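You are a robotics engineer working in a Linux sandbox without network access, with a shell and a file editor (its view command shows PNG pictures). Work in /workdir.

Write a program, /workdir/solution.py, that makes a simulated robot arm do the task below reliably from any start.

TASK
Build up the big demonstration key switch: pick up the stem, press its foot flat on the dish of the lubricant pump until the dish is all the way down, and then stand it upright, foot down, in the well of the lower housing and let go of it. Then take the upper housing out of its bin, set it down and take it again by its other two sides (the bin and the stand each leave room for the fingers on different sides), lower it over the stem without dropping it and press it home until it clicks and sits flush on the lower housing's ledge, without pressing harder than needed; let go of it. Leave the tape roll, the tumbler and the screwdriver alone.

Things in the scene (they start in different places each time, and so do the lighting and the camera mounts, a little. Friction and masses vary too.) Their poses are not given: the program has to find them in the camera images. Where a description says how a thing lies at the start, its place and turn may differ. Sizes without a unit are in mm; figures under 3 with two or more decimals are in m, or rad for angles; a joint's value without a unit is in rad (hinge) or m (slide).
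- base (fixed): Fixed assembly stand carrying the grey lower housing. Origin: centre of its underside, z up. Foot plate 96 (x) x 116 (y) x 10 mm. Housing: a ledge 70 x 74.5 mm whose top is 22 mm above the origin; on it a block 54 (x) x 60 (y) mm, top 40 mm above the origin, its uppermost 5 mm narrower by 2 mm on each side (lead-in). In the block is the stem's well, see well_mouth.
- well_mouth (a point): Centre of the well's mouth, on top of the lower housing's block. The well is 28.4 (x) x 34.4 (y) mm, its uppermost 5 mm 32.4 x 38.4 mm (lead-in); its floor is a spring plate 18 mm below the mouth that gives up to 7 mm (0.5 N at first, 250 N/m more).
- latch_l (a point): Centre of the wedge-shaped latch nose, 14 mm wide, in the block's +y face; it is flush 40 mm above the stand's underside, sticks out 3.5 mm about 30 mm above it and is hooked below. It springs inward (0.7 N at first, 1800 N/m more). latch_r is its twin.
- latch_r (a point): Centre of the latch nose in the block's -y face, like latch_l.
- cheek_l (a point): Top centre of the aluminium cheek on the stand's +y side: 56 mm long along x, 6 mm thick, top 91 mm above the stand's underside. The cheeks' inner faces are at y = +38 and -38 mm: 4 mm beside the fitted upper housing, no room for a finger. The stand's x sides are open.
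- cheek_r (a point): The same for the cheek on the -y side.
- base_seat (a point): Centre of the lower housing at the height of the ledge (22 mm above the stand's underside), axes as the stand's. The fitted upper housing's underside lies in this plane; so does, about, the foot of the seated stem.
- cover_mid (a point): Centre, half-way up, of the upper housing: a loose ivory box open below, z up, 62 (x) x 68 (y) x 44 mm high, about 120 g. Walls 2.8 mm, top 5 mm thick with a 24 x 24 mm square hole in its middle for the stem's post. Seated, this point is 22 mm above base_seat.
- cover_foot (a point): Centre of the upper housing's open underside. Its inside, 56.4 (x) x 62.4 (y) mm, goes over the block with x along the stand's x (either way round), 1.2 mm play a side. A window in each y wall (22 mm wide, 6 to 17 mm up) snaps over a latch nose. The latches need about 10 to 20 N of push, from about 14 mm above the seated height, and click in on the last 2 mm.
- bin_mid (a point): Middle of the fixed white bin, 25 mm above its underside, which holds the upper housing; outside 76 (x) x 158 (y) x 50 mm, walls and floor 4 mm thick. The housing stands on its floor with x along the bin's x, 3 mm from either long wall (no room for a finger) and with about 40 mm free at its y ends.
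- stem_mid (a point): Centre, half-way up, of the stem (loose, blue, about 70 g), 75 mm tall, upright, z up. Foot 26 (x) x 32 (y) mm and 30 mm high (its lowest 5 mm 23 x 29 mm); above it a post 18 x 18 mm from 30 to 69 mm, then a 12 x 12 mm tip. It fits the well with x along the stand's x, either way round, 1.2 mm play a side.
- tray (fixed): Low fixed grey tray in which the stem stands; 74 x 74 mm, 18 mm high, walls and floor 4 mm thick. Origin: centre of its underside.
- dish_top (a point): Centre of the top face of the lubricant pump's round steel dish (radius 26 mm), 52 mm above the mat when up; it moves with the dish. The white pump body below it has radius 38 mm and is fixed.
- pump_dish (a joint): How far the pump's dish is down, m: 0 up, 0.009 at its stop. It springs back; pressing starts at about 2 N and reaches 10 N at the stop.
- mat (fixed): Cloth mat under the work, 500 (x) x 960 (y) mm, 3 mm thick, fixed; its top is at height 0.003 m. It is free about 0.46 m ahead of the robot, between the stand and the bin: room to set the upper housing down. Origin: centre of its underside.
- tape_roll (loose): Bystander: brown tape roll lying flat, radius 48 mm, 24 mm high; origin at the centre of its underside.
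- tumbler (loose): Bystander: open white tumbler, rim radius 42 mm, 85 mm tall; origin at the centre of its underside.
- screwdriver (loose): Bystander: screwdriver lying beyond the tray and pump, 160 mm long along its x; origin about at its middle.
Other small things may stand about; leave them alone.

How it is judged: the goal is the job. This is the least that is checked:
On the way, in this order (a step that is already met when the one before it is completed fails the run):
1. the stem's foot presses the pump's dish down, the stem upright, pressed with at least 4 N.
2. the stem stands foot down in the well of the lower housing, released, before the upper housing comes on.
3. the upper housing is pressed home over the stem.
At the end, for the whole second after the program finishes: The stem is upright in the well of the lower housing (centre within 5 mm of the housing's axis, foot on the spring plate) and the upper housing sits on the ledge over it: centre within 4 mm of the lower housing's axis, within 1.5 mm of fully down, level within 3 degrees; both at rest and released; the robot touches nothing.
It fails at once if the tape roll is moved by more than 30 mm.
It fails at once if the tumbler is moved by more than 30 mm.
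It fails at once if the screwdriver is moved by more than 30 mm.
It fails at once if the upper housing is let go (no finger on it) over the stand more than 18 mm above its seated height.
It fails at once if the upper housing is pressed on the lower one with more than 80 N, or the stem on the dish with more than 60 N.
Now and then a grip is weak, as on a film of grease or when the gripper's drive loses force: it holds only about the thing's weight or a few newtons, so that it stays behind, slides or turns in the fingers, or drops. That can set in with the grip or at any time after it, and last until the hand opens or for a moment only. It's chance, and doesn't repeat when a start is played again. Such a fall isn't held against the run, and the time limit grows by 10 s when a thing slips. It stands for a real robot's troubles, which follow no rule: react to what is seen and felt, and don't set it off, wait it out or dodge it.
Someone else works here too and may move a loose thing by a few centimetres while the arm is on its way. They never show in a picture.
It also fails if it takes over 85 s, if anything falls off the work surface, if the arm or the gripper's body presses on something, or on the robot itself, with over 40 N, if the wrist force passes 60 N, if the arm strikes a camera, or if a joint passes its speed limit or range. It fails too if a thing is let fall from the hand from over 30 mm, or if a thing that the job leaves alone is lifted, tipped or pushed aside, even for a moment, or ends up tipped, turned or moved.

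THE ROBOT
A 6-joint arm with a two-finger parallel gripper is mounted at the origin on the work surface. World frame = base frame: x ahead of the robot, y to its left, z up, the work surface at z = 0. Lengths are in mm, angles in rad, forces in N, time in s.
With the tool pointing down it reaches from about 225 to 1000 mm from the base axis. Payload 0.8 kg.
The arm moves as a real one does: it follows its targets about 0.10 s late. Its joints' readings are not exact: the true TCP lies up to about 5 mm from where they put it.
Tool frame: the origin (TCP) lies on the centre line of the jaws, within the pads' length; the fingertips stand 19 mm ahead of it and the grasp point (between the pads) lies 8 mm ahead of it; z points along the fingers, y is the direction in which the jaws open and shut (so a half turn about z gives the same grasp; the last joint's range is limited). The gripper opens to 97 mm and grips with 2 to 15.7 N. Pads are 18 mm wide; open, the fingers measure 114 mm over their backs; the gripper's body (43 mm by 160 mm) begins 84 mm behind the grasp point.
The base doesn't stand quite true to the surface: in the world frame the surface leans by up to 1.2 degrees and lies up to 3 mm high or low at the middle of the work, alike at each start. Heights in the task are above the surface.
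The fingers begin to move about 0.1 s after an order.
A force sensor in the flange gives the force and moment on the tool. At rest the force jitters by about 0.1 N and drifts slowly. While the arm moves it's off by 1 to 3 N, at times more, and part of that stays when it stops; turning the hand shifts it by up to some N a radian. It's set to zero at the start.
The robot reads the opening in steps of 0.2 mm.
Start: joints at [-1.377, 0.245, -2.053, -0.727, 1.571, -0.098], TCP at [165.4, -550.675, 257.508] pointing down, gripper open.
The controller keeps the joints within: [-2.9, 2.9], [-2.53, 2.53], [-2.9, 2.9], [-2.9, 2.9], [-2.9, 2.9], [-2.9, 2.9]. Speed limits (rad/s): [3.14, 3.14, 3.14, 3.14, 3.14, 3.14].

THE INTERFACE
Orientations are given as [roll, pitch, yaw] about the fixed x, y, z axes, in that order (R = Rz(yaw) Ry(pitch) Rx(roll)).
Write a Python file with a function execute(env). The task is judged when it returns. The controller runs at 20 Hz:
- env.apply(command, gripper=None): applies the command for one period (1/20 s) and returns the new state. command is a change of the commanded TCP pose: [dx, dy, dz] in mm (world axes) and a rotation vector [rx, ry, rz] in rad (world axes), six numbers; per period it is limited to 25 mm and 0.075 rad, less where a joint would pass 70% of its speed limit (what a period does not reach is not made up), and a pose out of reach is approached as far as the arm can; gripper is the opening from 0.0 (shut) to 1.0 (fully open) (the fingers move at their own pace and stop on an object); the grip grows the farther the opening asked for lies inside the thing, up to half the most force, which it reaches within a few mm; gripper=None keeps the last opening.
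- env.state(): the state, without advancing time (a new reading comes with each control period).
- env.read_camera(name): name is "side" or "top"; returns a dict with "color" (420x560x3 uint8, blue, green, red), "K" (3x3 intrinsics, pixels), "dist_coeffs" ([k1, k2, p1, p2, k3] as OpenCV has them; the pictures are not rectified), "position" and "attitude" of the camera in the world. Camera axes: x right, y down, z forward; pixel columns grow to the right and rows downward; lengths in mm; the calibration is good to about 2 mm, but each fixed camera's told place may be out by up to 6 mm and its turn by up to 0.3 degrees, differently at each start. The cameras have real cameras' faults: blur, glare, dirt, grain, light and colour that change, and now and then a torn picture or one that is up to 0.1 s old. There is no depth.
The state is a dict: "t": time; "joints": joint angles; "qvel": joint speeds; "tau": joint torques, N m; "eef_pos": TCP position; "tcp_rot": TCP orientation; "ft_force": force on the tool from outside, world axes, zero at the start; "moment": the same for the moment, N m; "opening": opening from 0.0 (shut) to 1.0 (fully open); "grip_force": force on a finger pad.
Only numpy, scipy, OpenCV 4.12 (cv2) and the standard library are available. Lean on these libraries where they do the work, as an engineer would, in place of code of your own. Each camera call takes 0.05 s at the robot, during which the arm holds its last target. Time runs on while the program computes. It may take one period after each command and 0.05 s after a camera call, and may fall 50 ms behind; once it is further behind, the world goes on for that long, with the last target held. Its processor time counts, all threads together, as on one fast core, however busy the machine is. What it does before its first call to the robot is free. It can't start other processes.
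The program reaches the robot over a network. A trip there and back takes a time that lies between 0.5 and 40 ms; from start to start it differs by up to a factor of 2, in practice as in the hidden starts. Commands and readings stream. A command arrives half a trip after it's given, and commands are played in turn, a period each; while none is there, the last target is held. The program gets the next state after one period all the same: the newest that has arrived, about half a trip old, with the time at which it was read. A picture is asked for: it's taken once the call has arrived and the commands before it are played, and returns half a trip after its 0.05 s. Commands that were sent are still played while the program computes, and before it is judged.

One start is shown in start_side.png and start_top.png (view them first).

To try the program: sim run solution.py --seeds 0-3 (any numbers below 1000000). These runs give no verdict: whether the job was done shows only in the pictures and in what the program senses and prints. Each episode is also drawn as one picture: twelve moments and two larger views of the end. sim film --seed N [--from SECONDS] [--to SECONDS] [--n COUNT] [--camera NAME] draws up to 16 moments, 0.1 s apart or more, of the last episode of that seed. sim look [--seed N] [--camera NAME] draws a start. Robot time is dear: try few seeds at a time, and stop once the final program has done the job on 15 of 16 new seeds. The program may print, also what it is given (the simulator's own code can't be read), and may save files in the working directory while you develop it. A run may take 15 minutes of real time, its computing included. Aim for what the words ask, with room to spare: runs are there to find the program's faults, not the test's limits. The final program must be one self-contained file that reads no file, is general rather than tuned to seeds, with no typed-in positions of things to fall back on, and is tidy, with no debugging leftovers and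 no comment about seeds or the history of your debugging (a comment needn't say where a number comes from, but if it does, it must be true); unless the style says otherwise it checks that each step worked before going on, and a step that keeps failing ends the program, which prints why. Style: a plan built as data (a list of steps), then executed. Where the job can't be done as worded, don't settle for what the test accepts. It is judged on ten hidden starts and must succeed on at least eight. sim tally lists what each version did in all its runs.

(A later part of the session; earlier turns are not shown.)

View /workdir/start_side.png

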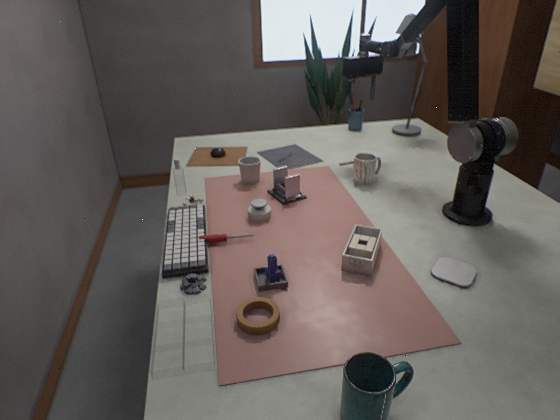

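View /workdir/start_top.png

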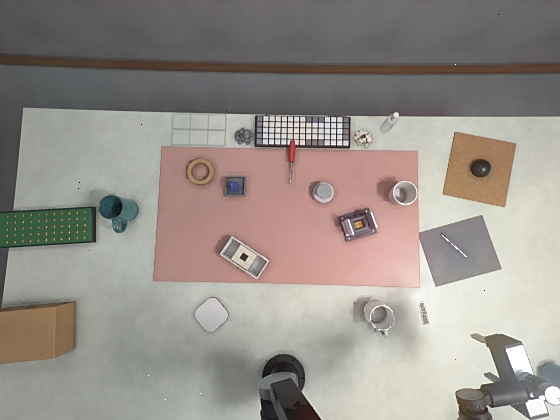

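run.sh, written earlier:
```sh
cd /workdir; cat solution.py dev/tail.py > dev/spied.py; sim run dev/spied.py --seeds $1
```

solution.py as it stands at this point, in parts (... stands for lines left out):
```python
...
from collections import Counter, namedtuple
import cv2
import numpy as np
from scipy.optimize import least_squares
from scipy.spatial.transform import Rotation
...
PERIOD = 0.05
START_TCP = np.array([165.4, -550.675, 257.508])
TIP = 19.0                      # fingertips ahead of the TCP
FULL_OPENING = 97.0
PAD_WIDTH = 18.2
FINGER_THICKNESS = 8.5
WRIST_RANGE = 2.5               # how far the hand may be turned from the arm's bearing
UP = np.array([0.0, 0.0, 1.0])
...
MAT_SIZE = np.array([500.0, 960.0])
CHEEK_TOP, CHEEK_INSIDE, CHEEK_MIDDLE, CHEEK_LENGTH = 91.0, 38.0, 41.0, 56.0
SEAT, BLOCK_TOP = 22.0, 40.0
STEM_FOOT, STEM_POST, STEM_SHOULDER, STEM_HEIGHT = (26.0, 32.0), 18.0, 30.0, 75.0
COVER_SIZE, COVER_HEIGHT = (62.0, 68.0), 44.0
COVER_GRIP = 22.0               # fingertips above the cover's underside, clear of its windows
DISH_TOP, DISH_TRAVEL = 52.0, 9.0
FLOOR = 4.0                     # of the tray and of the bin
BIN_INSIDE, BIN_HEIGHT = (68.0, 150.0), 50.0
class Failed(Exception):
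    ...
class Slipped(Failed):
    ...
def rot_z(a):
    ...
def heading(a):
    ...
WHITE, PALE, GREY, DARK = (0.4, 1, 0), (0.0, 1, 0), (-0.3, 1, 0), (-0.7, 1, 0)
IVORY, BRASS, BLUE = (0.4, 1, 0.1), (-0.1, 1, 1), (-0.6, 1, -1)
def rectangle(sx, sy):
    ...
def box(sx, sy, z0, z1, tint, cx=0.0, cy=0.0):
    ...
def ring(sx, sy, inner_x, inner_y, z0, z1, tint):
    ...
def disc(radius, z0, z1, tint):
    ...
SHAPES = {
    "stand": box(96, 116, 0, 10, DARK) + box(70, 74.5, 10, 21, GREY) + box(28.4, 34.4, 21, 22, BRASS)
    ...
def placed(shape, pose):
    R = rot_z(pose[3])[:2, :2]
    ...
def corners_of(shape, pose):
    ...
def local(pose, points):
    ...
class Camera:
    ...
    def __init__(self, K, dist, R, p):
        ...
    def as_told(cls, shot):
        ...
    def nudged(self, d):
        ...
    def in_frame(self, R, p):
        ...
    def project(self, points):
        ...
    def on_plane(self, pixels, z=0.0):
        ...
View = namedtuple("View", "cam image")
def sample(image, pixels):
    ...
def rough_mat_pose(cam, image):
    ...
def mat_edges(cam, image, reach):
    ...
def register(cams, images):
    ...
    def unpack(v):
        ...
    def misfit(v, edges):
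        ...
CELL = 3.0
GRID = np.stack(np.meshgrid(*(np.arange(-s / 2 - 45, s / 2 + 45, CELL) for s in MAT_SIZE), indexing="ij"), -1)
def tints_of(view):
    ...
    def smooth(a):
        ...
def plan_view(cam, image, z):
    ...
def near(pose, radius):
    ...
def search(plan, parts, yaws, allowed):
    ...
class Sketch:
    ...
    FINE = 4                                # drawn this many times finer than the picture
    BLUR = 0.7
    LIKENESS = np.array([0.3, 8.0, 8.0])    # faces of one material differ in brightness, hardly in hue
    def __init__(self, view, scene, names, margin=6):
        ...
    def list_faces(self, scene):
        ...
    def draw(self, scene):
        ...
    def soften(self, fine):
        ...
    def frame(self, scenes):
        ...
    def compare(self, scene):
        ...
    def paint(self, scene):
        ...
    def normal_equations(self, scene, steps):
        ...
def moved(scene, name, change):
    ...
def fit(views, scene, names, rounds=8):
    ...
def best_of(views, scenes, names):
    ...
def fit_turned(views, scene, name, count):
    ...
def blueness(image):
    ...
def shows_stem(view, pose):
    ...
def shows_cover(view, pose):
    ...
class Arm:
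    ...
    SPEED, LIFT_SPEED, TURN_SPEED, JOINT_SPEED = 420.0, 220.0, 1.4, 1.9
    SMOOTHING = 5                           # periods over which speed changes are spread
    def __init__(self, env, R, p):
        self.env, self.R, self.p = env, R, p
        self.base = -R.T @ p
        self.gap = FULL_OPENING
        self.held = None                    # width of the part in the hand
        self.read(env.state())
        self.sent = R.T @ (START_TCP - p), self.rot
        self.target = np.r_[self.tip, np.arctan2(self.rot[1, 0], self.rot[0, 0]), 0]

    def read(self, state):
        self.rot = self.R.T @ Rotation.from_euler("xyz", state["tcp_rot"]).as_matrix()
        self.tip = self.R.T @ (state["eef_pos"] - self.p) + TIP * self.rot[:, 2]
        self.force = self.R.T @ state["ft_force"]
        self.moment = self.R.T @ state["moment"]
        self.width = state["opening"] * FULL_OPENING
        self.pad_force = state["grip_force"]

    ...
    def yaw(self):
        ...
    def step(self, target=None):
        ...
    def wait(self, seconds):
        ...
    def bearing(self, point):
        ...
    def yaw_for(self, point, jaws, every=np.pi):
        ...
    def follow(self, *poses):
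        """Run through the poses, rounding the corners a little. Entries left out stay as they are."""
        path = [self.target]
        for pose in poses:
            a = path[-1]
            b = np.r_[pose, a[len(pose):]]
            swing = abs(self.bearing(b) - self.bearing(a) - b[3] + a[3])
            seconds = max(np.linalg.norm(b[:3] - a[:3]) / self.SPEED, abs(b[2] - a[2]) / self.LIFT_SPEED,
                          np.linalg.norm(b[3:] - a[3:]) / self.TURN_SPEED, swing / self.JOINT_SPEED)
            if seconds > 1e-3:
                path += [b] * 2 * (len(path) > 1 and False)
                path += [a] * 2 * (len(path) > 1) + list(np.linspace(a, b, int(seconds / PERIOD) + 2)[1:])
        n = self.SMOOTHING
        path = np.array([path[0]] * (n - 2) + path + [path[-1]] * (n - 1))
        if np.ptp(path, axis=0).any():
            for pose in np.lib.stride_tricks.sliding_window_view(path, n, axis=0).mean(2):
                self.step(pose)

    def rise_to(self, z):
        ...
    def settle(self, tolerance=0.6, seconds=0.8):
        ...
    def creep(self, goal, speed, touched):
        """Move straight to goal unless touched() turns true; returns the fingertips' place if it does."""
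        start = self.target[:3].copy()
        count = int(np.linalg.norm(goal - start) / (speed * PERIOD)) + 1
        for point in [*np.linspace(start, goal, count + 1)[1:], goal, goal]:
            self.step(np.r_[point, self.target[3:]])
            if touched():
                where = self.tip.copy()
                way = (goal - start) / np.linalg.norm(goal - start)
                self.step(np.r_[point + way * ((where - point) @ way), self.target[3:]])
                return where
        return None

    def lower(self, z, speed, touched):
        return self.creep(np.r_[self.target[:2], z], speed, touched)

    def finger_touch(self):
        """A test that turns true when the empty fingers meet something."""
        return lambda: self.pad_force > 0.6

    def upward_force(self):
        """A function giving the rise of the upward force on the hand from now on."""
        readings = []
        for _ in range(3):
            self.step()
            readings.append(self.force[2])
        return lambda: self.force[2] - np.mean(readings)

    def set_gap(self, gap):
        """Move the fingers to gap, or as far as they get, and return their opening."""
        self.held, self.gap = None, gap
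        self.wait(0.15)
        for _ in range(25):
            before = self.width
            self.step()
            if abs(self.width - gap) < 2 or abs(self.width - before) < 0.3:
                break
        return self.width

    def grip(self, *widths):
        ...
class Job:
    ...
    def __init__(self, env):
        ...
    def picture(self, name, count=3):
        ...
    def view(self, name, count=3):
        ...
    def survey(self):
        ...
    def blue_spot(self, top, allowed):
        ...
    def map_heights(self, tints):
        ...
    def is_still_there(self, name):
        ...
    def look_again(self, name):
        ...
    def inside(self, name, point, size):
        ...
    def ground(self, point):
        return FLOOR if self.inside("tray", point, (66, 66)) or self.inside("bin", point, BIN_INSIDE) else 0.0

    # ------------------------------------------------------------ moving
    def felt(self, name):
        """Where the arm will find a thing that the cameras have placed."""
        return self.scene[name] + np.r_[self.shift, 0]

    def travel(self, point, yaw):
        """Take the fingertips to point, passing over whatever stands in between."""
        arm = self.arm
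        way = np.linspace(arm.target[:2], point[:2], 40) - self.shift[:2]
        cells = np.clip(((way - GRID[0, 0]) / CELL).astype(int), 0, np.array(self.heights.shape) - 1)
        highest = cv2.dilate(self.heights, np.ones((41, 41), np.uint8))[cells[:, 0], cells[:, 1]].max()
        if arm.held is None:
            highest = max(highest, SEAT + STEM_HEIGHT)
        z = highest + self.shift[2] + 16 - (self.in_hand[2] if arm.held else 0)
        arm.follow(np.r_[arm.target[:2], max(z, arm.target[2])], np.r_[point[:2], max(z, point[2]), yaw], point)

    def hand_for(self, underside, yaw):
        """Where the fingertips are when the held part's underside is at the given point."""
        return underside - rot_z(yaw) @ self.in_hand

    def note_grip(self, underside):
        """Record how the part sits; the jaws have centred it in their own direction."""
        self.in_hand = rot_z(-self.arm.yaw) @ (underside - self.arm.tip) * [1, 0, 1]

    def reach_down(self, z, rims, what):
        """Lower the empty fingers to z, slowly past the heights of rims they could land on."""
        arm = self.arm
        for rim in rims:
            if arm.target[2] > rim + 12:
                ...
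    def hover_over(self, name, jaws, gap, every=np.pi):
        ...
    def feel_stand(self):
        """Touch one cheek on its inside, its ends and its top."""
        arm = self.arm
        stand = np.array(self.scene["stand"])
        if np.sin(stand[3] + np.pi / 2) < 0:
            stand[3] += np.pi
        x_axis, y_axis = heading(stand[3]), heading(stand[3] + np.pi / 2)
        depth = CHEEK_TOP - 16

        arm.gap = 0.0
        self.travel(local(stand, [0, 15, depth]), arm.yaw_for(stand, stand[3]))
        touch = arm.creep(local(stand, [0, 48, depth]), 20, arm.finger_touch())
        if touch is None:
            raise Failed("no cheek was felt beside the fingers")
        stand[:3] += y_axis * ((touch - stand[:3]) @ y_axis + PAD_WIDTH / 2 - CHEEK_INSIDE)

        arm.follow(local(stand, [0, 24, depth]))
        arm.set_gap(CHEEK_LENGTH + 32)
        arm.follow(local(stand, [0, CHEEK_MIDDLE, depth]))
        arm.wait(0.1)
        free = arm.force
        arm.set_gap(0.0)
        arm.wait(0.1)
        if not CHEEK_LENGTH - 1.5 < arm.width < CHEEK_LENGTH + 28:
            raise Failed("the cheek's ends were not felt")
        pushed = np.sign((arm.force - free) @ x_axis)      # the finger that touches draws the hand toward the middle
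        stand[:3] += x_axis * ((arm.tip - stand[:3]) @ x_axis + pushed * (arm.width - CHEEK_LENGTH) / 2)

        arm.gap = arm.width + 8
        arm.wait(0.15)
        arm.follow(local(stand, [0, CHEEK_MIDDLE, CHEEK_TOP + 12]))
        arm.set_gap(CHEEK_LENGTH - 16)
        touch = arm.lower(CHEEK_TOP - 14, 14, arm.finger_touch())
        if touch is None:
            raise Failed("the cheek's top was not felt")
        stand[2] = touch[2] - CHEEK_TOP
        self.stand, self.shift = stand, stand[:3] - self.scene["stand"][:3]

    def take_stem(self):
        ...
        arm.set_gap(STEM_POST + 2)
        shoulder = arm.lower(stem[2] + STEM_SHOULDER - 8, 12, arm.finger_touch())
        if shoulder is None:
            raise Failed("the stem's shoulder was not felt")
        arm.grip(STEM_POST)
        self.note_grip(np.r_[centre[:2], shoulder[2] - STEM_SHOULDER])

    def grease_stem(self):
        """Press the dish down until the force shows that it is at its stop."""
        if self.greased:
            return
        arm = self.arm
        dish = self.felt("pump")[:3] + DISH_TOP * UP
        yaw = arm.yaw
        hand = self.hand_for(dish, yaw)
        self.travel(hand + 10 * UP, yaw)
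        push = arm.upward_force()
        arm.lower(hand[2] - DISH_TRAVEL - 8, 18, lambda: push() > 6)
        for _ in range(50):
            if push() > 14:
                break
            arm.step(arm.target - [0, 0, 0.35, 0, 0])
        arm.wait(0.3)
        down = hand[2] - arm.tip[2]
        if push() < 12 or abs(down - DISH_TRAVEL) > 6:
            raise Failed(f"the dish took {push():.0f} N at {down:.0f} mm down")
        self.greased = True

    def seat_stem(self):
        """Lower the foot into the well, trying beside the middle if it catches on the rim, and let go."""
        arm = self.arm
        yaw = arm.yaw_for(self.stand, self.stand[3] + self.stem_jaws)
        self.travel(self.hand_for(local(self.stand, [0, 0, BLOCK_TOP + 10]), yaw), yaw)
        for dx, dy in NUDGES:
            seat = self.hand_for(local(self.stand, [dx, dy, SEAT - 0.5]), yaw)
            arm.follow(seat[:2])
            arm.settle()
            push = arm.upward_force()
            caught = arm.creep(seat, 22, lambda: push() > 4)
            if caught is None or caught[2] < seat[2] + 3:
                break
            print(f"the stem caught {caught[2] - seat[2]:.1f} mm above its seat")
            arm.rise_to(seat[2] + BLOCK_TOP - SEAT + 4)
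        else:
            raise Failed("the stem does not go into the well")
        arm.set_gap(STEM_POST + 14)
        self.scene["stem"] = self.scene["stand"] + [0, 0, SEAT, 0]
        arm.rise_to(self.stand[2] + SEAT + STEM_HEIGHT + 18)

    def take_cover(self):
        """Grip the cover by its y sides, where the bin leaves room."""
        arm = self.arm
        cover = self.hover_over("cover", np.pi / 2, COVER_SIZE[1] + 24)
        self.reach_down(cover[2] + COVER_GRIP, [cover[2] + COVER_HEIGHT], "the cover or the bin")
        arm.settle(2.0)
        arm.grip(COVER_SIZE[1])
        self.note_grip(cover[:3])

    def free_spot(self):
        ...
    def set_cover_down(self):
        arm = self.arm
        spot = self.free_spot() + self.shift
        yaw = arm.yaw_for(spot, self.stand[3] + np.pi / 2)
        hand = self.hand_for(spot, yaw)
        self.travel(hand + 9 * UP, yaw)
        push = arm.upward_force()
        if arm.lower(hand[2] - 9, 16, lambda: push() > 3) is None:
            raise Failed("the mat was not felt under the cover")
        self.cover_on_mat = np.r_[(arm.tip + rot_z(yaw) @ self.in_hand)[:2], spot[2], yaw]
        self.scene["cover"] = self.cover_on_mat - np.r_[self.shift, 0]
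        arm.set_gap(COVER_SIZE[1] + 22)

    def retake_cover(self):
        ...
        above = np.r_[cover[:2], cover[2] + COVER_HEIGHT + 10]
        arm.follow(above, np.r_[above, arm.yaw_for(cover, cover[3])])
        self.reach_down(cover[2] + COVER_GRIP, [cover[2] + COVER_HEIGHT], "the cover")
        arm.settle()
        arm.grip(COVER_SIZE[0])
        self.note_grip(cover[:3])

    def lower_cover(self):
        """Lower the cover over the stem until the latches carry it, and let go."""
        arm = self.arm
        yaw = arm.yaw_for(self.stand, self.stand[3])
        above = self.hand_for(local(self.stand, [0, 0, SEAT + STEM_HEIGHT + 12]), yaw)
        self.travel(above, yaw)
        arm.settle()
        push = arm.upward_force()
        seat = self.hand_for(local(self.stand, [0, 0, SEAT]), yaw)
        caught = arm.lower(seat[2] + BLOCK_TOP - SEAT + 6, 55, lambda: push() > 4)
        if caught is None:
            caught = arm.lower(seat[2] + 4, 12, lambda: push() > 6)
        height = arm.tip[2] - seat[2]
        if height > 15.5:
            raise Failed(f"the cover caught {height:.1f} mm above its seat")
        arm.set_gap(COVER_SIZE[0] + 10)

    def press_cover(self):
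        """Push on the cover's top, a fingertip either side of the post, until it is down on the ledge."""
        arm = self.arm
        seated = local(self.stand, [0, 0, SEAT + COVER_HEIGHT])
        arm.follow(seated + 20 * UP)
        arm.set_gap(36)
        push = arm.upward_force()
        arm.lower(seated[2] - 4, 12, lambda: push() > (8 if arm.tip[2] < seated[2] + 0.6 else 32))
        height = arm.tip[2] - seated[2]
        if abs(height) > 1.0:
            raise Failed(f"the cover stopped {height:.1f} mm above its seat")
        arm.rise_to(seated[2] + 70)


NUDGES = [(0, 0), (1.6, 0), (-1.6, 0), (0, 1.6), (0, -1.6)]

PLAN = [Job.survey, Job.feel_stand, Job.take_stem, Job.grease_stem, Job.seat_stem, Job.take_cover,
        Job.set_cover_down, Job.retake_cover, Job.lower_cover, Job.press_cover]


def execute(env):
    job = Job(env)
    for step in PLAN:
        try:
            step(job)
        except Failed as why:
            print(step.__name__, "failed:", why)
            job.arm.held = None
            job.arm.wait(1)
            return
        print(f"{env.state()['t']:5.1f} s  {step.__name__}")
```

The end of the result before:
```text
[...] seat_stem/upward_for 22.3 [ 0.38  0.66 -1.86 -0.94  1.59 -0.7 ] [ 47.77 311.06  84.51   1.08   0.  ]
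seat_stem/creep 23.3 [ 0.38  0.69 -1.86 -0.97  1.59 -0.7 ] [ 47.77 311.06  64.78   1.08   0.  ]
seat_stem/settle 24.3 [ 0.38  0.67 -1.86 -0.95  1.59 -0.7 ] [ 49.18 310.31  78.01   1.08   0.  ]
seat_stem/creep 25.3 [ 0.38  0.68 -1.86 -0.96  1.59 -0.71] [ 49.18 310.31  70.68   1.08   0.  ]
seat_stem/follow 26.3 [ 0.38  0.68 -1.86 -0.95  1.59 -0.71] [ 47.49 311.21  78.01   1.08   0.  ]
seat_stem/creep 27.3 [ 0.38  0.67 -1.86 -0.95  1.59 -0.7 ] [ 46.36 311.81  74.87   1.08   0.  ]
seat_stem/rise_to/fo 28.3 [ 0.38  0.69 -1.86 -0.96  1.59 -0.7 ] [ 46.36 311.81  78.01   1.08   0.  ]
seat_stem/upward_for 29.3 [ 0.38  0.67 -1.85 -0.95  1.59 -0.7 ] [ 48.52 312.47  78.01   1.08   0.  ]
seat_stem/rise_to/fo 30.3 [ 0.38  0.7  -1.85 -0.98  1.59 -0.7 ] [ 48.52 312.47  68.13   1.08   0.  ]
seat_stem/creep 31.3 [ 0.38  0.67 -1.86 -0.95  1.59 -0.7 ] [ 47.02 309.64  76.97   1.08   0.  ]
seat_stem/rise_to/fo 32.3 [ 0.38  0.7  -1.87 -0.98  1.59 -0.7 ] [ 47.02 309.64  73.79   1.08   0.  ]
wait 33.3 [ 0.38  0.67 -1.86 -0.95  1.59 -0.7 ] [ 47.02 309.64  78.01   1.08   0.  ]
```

```bash
cd /workdir; python3 - <<'E'
s=open('solution.py').read()
def rep(a,b,n=1):
    global s
    assert s.count(a)>=1,a
    s=s.replace(a,b)
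rep("                path += [b] * 2 * (len(path) > 1 and False)\n","")
rep("""                self.step(np.r_[point + way * ((where - point) @ way), self.target[3:]])
""","""                self.step(np.r_[point + way * ((where - point) @ way - 1.0), self.target[3:]])
""")
rep('''    def finger_touch(self):''','''    def press(self, z, speed, enough):
        """Push down toward z until enough() turns true, cancelling the arm's sideways give under load."""
        line = self.target[:2].copy()
        while not enough():
            if self.target[2] <= z:
                return False
            give = np.clip(line - self.tip[:2], -1.5, 1.5) * (0.25 if self.load() > 1.5 else 0)
            self.step(self.target + np.r_[give, -speed * PERIOD, 0, 0])
        return True

    def finger_touch(self):''')
a=s.index("    def upward_force");b=s.index("    def set_gap")
s=s[:a]+'''    def tare(self):
        """Take the present upward force as no load."""
        readings = []
        for _ in range(4):
            self.step()
            readings.append(self.force[2])
        self.unloaded = np.mean(readings)

    def load(self):
        return self.force[2] - self.unloaded

    def load_over(self, newtons):
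        return lambda: self.load() > newtons

'''+s[b:]
rep("        self.read(env.state())\n","        self.unloaded = 0.0\n        self.read(env.state())\n")
rep("        self.moment = self.R.T @ state[\"moment\"]\n","")
a=s.index("    def travel(");b=s.index("    def hand_for")
s=s[:a]+'''    def travel(self, point, yaw):
        """Take the fingertips to point, or as near above it as clears whatever stands on the way."""
        arm = self.arm
        way = np.linspace(arm.target[:2], point[:2], 40) - self.shift[:2]
        cells = np.clip(((way - GRID[0, 0]) / CELL).astype(int), 0, np.array(self.heights.shape) - 1)
        highest = cv2.dilate(self.heights, np.ones((41, 41), np.uint8))[cells[:, 0], cells[:, 1]].max()
        z = self.shift[2] + 20 + (highest - self.in_hand[2] if arm.held else SEAT + STEM_HEIGHT)
        arm.follow(np.r_[arm.target[:2], max(z, arm.target[2])], np.r_[point[:2], max(z, point[2]), yaw])

    def bring(self, underside, yaw):
        """Carry the held part to just above the given place for its underside; returns the hand's place for it."""
        arm = self.arm
        hand = self.hand_for(underside, yaw)
        self.travel(hand + 10 * UP, yaw)
        arm.tare()
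        arm.lower(hand[2] + 10, 70, arm.load_over(4.5))
        return hand

'''+s[b:]
rep("""        self.travel(local(stand, [0, 15, depth]), arm.yaw_for(stand, stand[3]))
""","""        self.travel(local(stand, [0, 15, depth]), arm.yaw_for(stand, stand[3]))
        arm.rise_to(depth)
""")
a=s.index("    def grease_stem");b=s.index("    def take_cover")
s=s[:a]+'''    def grease_stem(self):
        """Press the dish down until the force shows that it is at its stop."""
        arm = self.arm
        stop = self.bring(self.felt("pump")[:3] + DISH_TOP * UP, arm.yaw)[2] - DISH_TRAVEL
        arm.press(stop - 8, 16, arm.load_over(7))
        arm.press(stop - 8, 7, arm.load_over(12.5))
        arm.wait(0.3)
        if arm.load() < 11.5 or not -6 < arm.tip[2] - stop < 6:
            raise Failed(f"the dish took {arm.load():.0f} N at {arm.tip[2] - stop:.0f} mm above its stop")
        self.greased = True

    def seat_stem(self):
        """Lower the foot into the well and let go. If it catches inside the mouth, centre it there."""
        arm = self.arm
        yaw = arm.yaw_for(self.stand, self.stand[3] + self.stem_jaws)
        seat = self.bring(local(self.stand, [0, 0, BLOCK_TOP]), yaw)[2] - BLOCK_TOP + SEAT
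        arm.lower(seat - 0.5, 18, arm.load_over(4))
        height = arm.tip[2] - seat
        if height > 15.5:
            raise Failed(f"the stem caught {height:.1f} mm above its seat")
        arm.set_gap(STEM_POST + 14)
        self.scene["stem"] = self.scene["stand"] + [0, 0, SEAT, 0]
        if height > 3:
            print(f"the stem caught {height:.1f} mm above its seat; centring it")
            self.centre_stem()
        arm.rise_to(self.stand[2] + SEAT + STEM_HEIGHT + 18)

    def centre_stem(self):
        """Squeeze the post from both directions on the well's axis until its shoulder is felt at the seated height."""
        arm = self.arm
        shoulder = local(self.stand, [0, 0, SEAT + STEM_SHOULDER])
        for _ in range(4):
            arm.gap = STEM_POST + 18
            arm.follow(shoulder + 18 * UP, np.r_[shoulder + 18 * UP, arm.yaw_for(shoulder, arm.yaw)])
            arm.settle(0.4)
            arm.grip(STEM_POST)
            arm.set_gap(STEM_POST + 2)
            touch = arm.lower(shoulder[2] + 2, 14, arm.finger_touch())
            arm.set_gap(STEM_POST + 14)
            if touch is None:
                return
        raise Failed("the stem does not go down into the well")

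'''+s[b:]
rep("""        hand = self.hand_for(spot, yaw)
        self.travel(hand + 9 * UP, yaw)
        push = arm.upward_force()
        if arm.lower(hand[2] - 9, 16, lambda: push() > 3) is None:""","""        hand = self.bring(spot, yaw)
        if arm.lower(hand[2] - 9, 16, arm.load_over(3)) is None:""")
a=s.index("    def lower_cover")
s=s[:a]+'''    def lower_cover(self):
        """Lower the cover over the stem until the latches carry it, and let go."""
        arm = self.arm
        yaw = arm.yaw_for(self.stand, self.stand[3])
        seat = self.bring(local(self.stand, [0, 0, SEAT + STEM_HEIGHT]), yaw)[2] - STEM_HEIGHT
        if arm.lower(seat + BLOCK_TOP - SEAT + 6, 35, arm.load_over(4)) is None:
            arm.press(seat + 4, 12, arm.load_over(5))
        height = arm.tip[2] - seat
        if height > 15.5:
            raise Failed(f"the cover caught {height:.1f} mm above its seat")
        arm.set_gap(COVER_SIZE[0] + 10)

    def press_cover(self):
        """Push on the cover's top, a fingertip either side of the post, until it is down on the ledge."""
        arm = self.arm
        seated = local(self.stand, [0, 0, SEAT + COVER_HEIGHT])
        arm.follow(seated + 22 * UP)
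        arm.set_gap(36)
        arm.tare()
        arm.press(seated[2] - 5, 12, lambda: arm.load() > (4 if arm.tip[2] < seated[2] + 0.6 else 30))
        height = arm.tip[2] - seated[2]
        if abs(height) > 1.0:
            raise Failed(f"the cover stopped {height:.1f} mm above its seat")
        arm.rise_to(seated[2] + 70)


PLAN = [Job.survey, Job.feel_stand, Job.take_stem, Job.grease_stem, Job.seat_stem, Job.take_cover,
        Job.set_cover_down, Job.retake_cover, Job.lower_cover, Job.press_cover]


def execute(env):
    job = Job(env)
    for step in PLAN:
        try:
            step(job)
        except Failed as why:
            print(step.__name__, "failed:", why, env.state()['t'])
            job.arm.held = None
            job.arm.wait(1)
            job.arm.rise_to(150)
            job.look_again("stem" if "stem" in step.__name__ else "cover")
            return
    print(env.state()['t'])
'''
open('solution.py','w').write(s)
E
time sh dev/run.sh 0,2-8
```

```text
seed 0: ran (49.73 s, 1.49 s of it while the program computed)
  peaks (forces smoothed over 0.04 s; joint_speed as a share of its limit): {'wrist_N': 16.24, 'joint_speed': 0.44}
  printed:
    48.425
    log 471584 shift [2.1 0.3 4.4]
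seed 2: ran (31.96 s, 1.57 s of it while the program computed)
  peaks (forces smoothed over 0.04 s; joint_speed as a share of its limit): {'wrist_N': 15.88, 'joint_speed': 0.53}
  printed:
    the stem caught 7.8 mm above its seat; centring it
    seat_stem failed: the fingers shut to 0.6 mm with 1.4 N, not firmly on the part 27.3833
    log 465820 shift [-3.9 -2.5  3.4]
seed 3: ran (44.09 s, 0.62 s of it while the program computed)
  peaks (forces smoothed over 0.04 s; joint_speed as a share of its limit): {'wrist_N': 15.56, 'joint_speed': 0.44}
  printed:
    42.7917
    log 478859 shift [ 1.2 -2.3  0.4]
seed 4: ran (32.54 s, 1.11 s of it while the program computed)
  peaks (forces smoothed over 0.04 s; joint_speed as a share of its limit): {'wrist_N': 15.78, 'joint_speed': 0.44}
  printed:
    the stem caught 7.4 mm above its seat; centring it
    seat_stem failed: the fingers shut to 0.6 mm with 1.0 N, not firmly on the part 28.0
    log 455423 shift [5.1 2.3 5.6]
seed 5: ran (44.96 s, 1.09 s of it while the program computed)
  peaks (forces smoothed over 0.04 s; joint_speed as a share of its limit): {'wrist_N': 21.52, 'joint_speed': 0.44}
  printed:
    43.6583
    log 464176 shift [ 2.8 -2.5  5.5]
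seed 6: ran (45.08 s, 1.27 s of it while the program computed)
  peaks (forces smoothed over 0.04 s; joint_speed as a share of its limit): {'wrist_N': 15.73, 'joint_speed': 0.44}
  printed:
    43.7833
    log 491368 shift [ 3.1 -0.3  3.1]
seed 7: stopped at 25.07 s: the program stopped with an error, or used up its computing time (25.07 s, 0.98 s of it while the program computed)
  peaks (forces smoothed over 0.04 s; joint_speed as a share of its limit): {'wrist_N': 14.01, 'joint_speed': 0.44}
  printed:
    Traceback (most recent call last):
      File "/workdir/dev/spied.py", line 933, in execute
        step(job)
        ~~~~^^^^^
      File "/workdir/dev/spied.py", line 835, in seat_stem
        raise Failed(f"the stem caught {height:.1f} mm above its seat")
    program.Failed: the stem caught 17.4 mm above its seat
    
    During handling of the above exception, another exception occurred:
    
    Traceback (most recent call last):
      File "/workdir/dev/spied.py", line 959, in execute
        try: _execute(spy)
             ~~~~~~~~^^^^^
      File "/workdir/dev/spied.py", line 939, in execute
        job.look_again("stem" if "stem" in step.__name__ else "cover")
        ~~~~~~~~~~~~~~^^^^^^^^^^^^^^^^^^^^^^^^^^^^^^^^^^^^^^^^^^^^^^^^
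      File "/workdir/dev/spied.py", line 683, in look_again
        pose = np.r_[self.blue_spot(views[0], allowed), 0, 0]
                     ~~~~~~~~~~~~~~^^^^^^^^^^^^^^^^^^^
      File "/workdir/dev/spied.py", line 650, in blue_spot
        raise Failed("the stem is not in the top picture")
    program.Failed: the stem is not in the top picture
    seat_stem failed: the stem caught 17.4 mm above its seat 22.2
    log 450936 shift [-0.1 -2.6  4.1]
seed 8: stopped at 0.42 s: the program stopped with an error, or used up its computing time (0.42 s, 0.1 s of it while the program computed)
  peaks (forces smoothed over 0.04 s; joint_speed as a share of its limit): {'wrist_N': 0.02, 'joint_speed': 0.0}
  printed:
    Traceback (most recent call last):
      File "/workdir/dev/spied.py", line 933, in execute
        step(job)
        ~~~~^^^^^
      File "/workdir/dev/spied.py", line 625, in survey
        R, p, self.cams = register({name: Camera.as_told(shot) for name, (shot, _) in shots.items()}, images)
                          ~~~~~~~~^^^^^^^^^^^^^^^^^^^^^^^^^^^^^^^^^^^^^^^^^^^^^^^^^^^^^^^^^^^^^^^^^^^^^^^^^^^
      File "/workdir/dev/spied.py", line 214, in register
        raise Failed("the cameras do not agree on where the mat is")
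    program.Failed: the cameras do not agree on where the mat is
    
    During handling of the above exception, another exception occurred:
    
    Traceback (most recent call last):
      File "/workdir/dev/spied.py", line 959, in execute
        try: _execute(spy)
             ~~~~~~~~^^^^^
      File "/workdir/dev/spied.py", line 936, in execute
        job.arm.held = None
        ^^^^^^^^^^^^
    AttributeError: 'NoneType' object has no attribute 'held' and no __dict__ for setting new attributes
    survey failed: the cameras do not agree on where the mat is 0.4167
seed 0 drawn, picture: /workdir/pics/film_15_0.png
seed 2 drawn, picture: /workdir/pics/film_15_2.png
seed 3 drawn, picture: /workdir/pics/film_15_3.png
seed 4 drawn, picture: /workdir/pics/film_15_4.png
seed 5 drawn, picture: /workdir/pics/film_15_5.png
seed 6 drawn, picture: /workdir/pics/film_15_6.png
seed 7 drawn, picture: /workdir/pics/film_15_7.png
8 run

real	1m27.594s
user	0m0.041s
sys	0m0.004s
```

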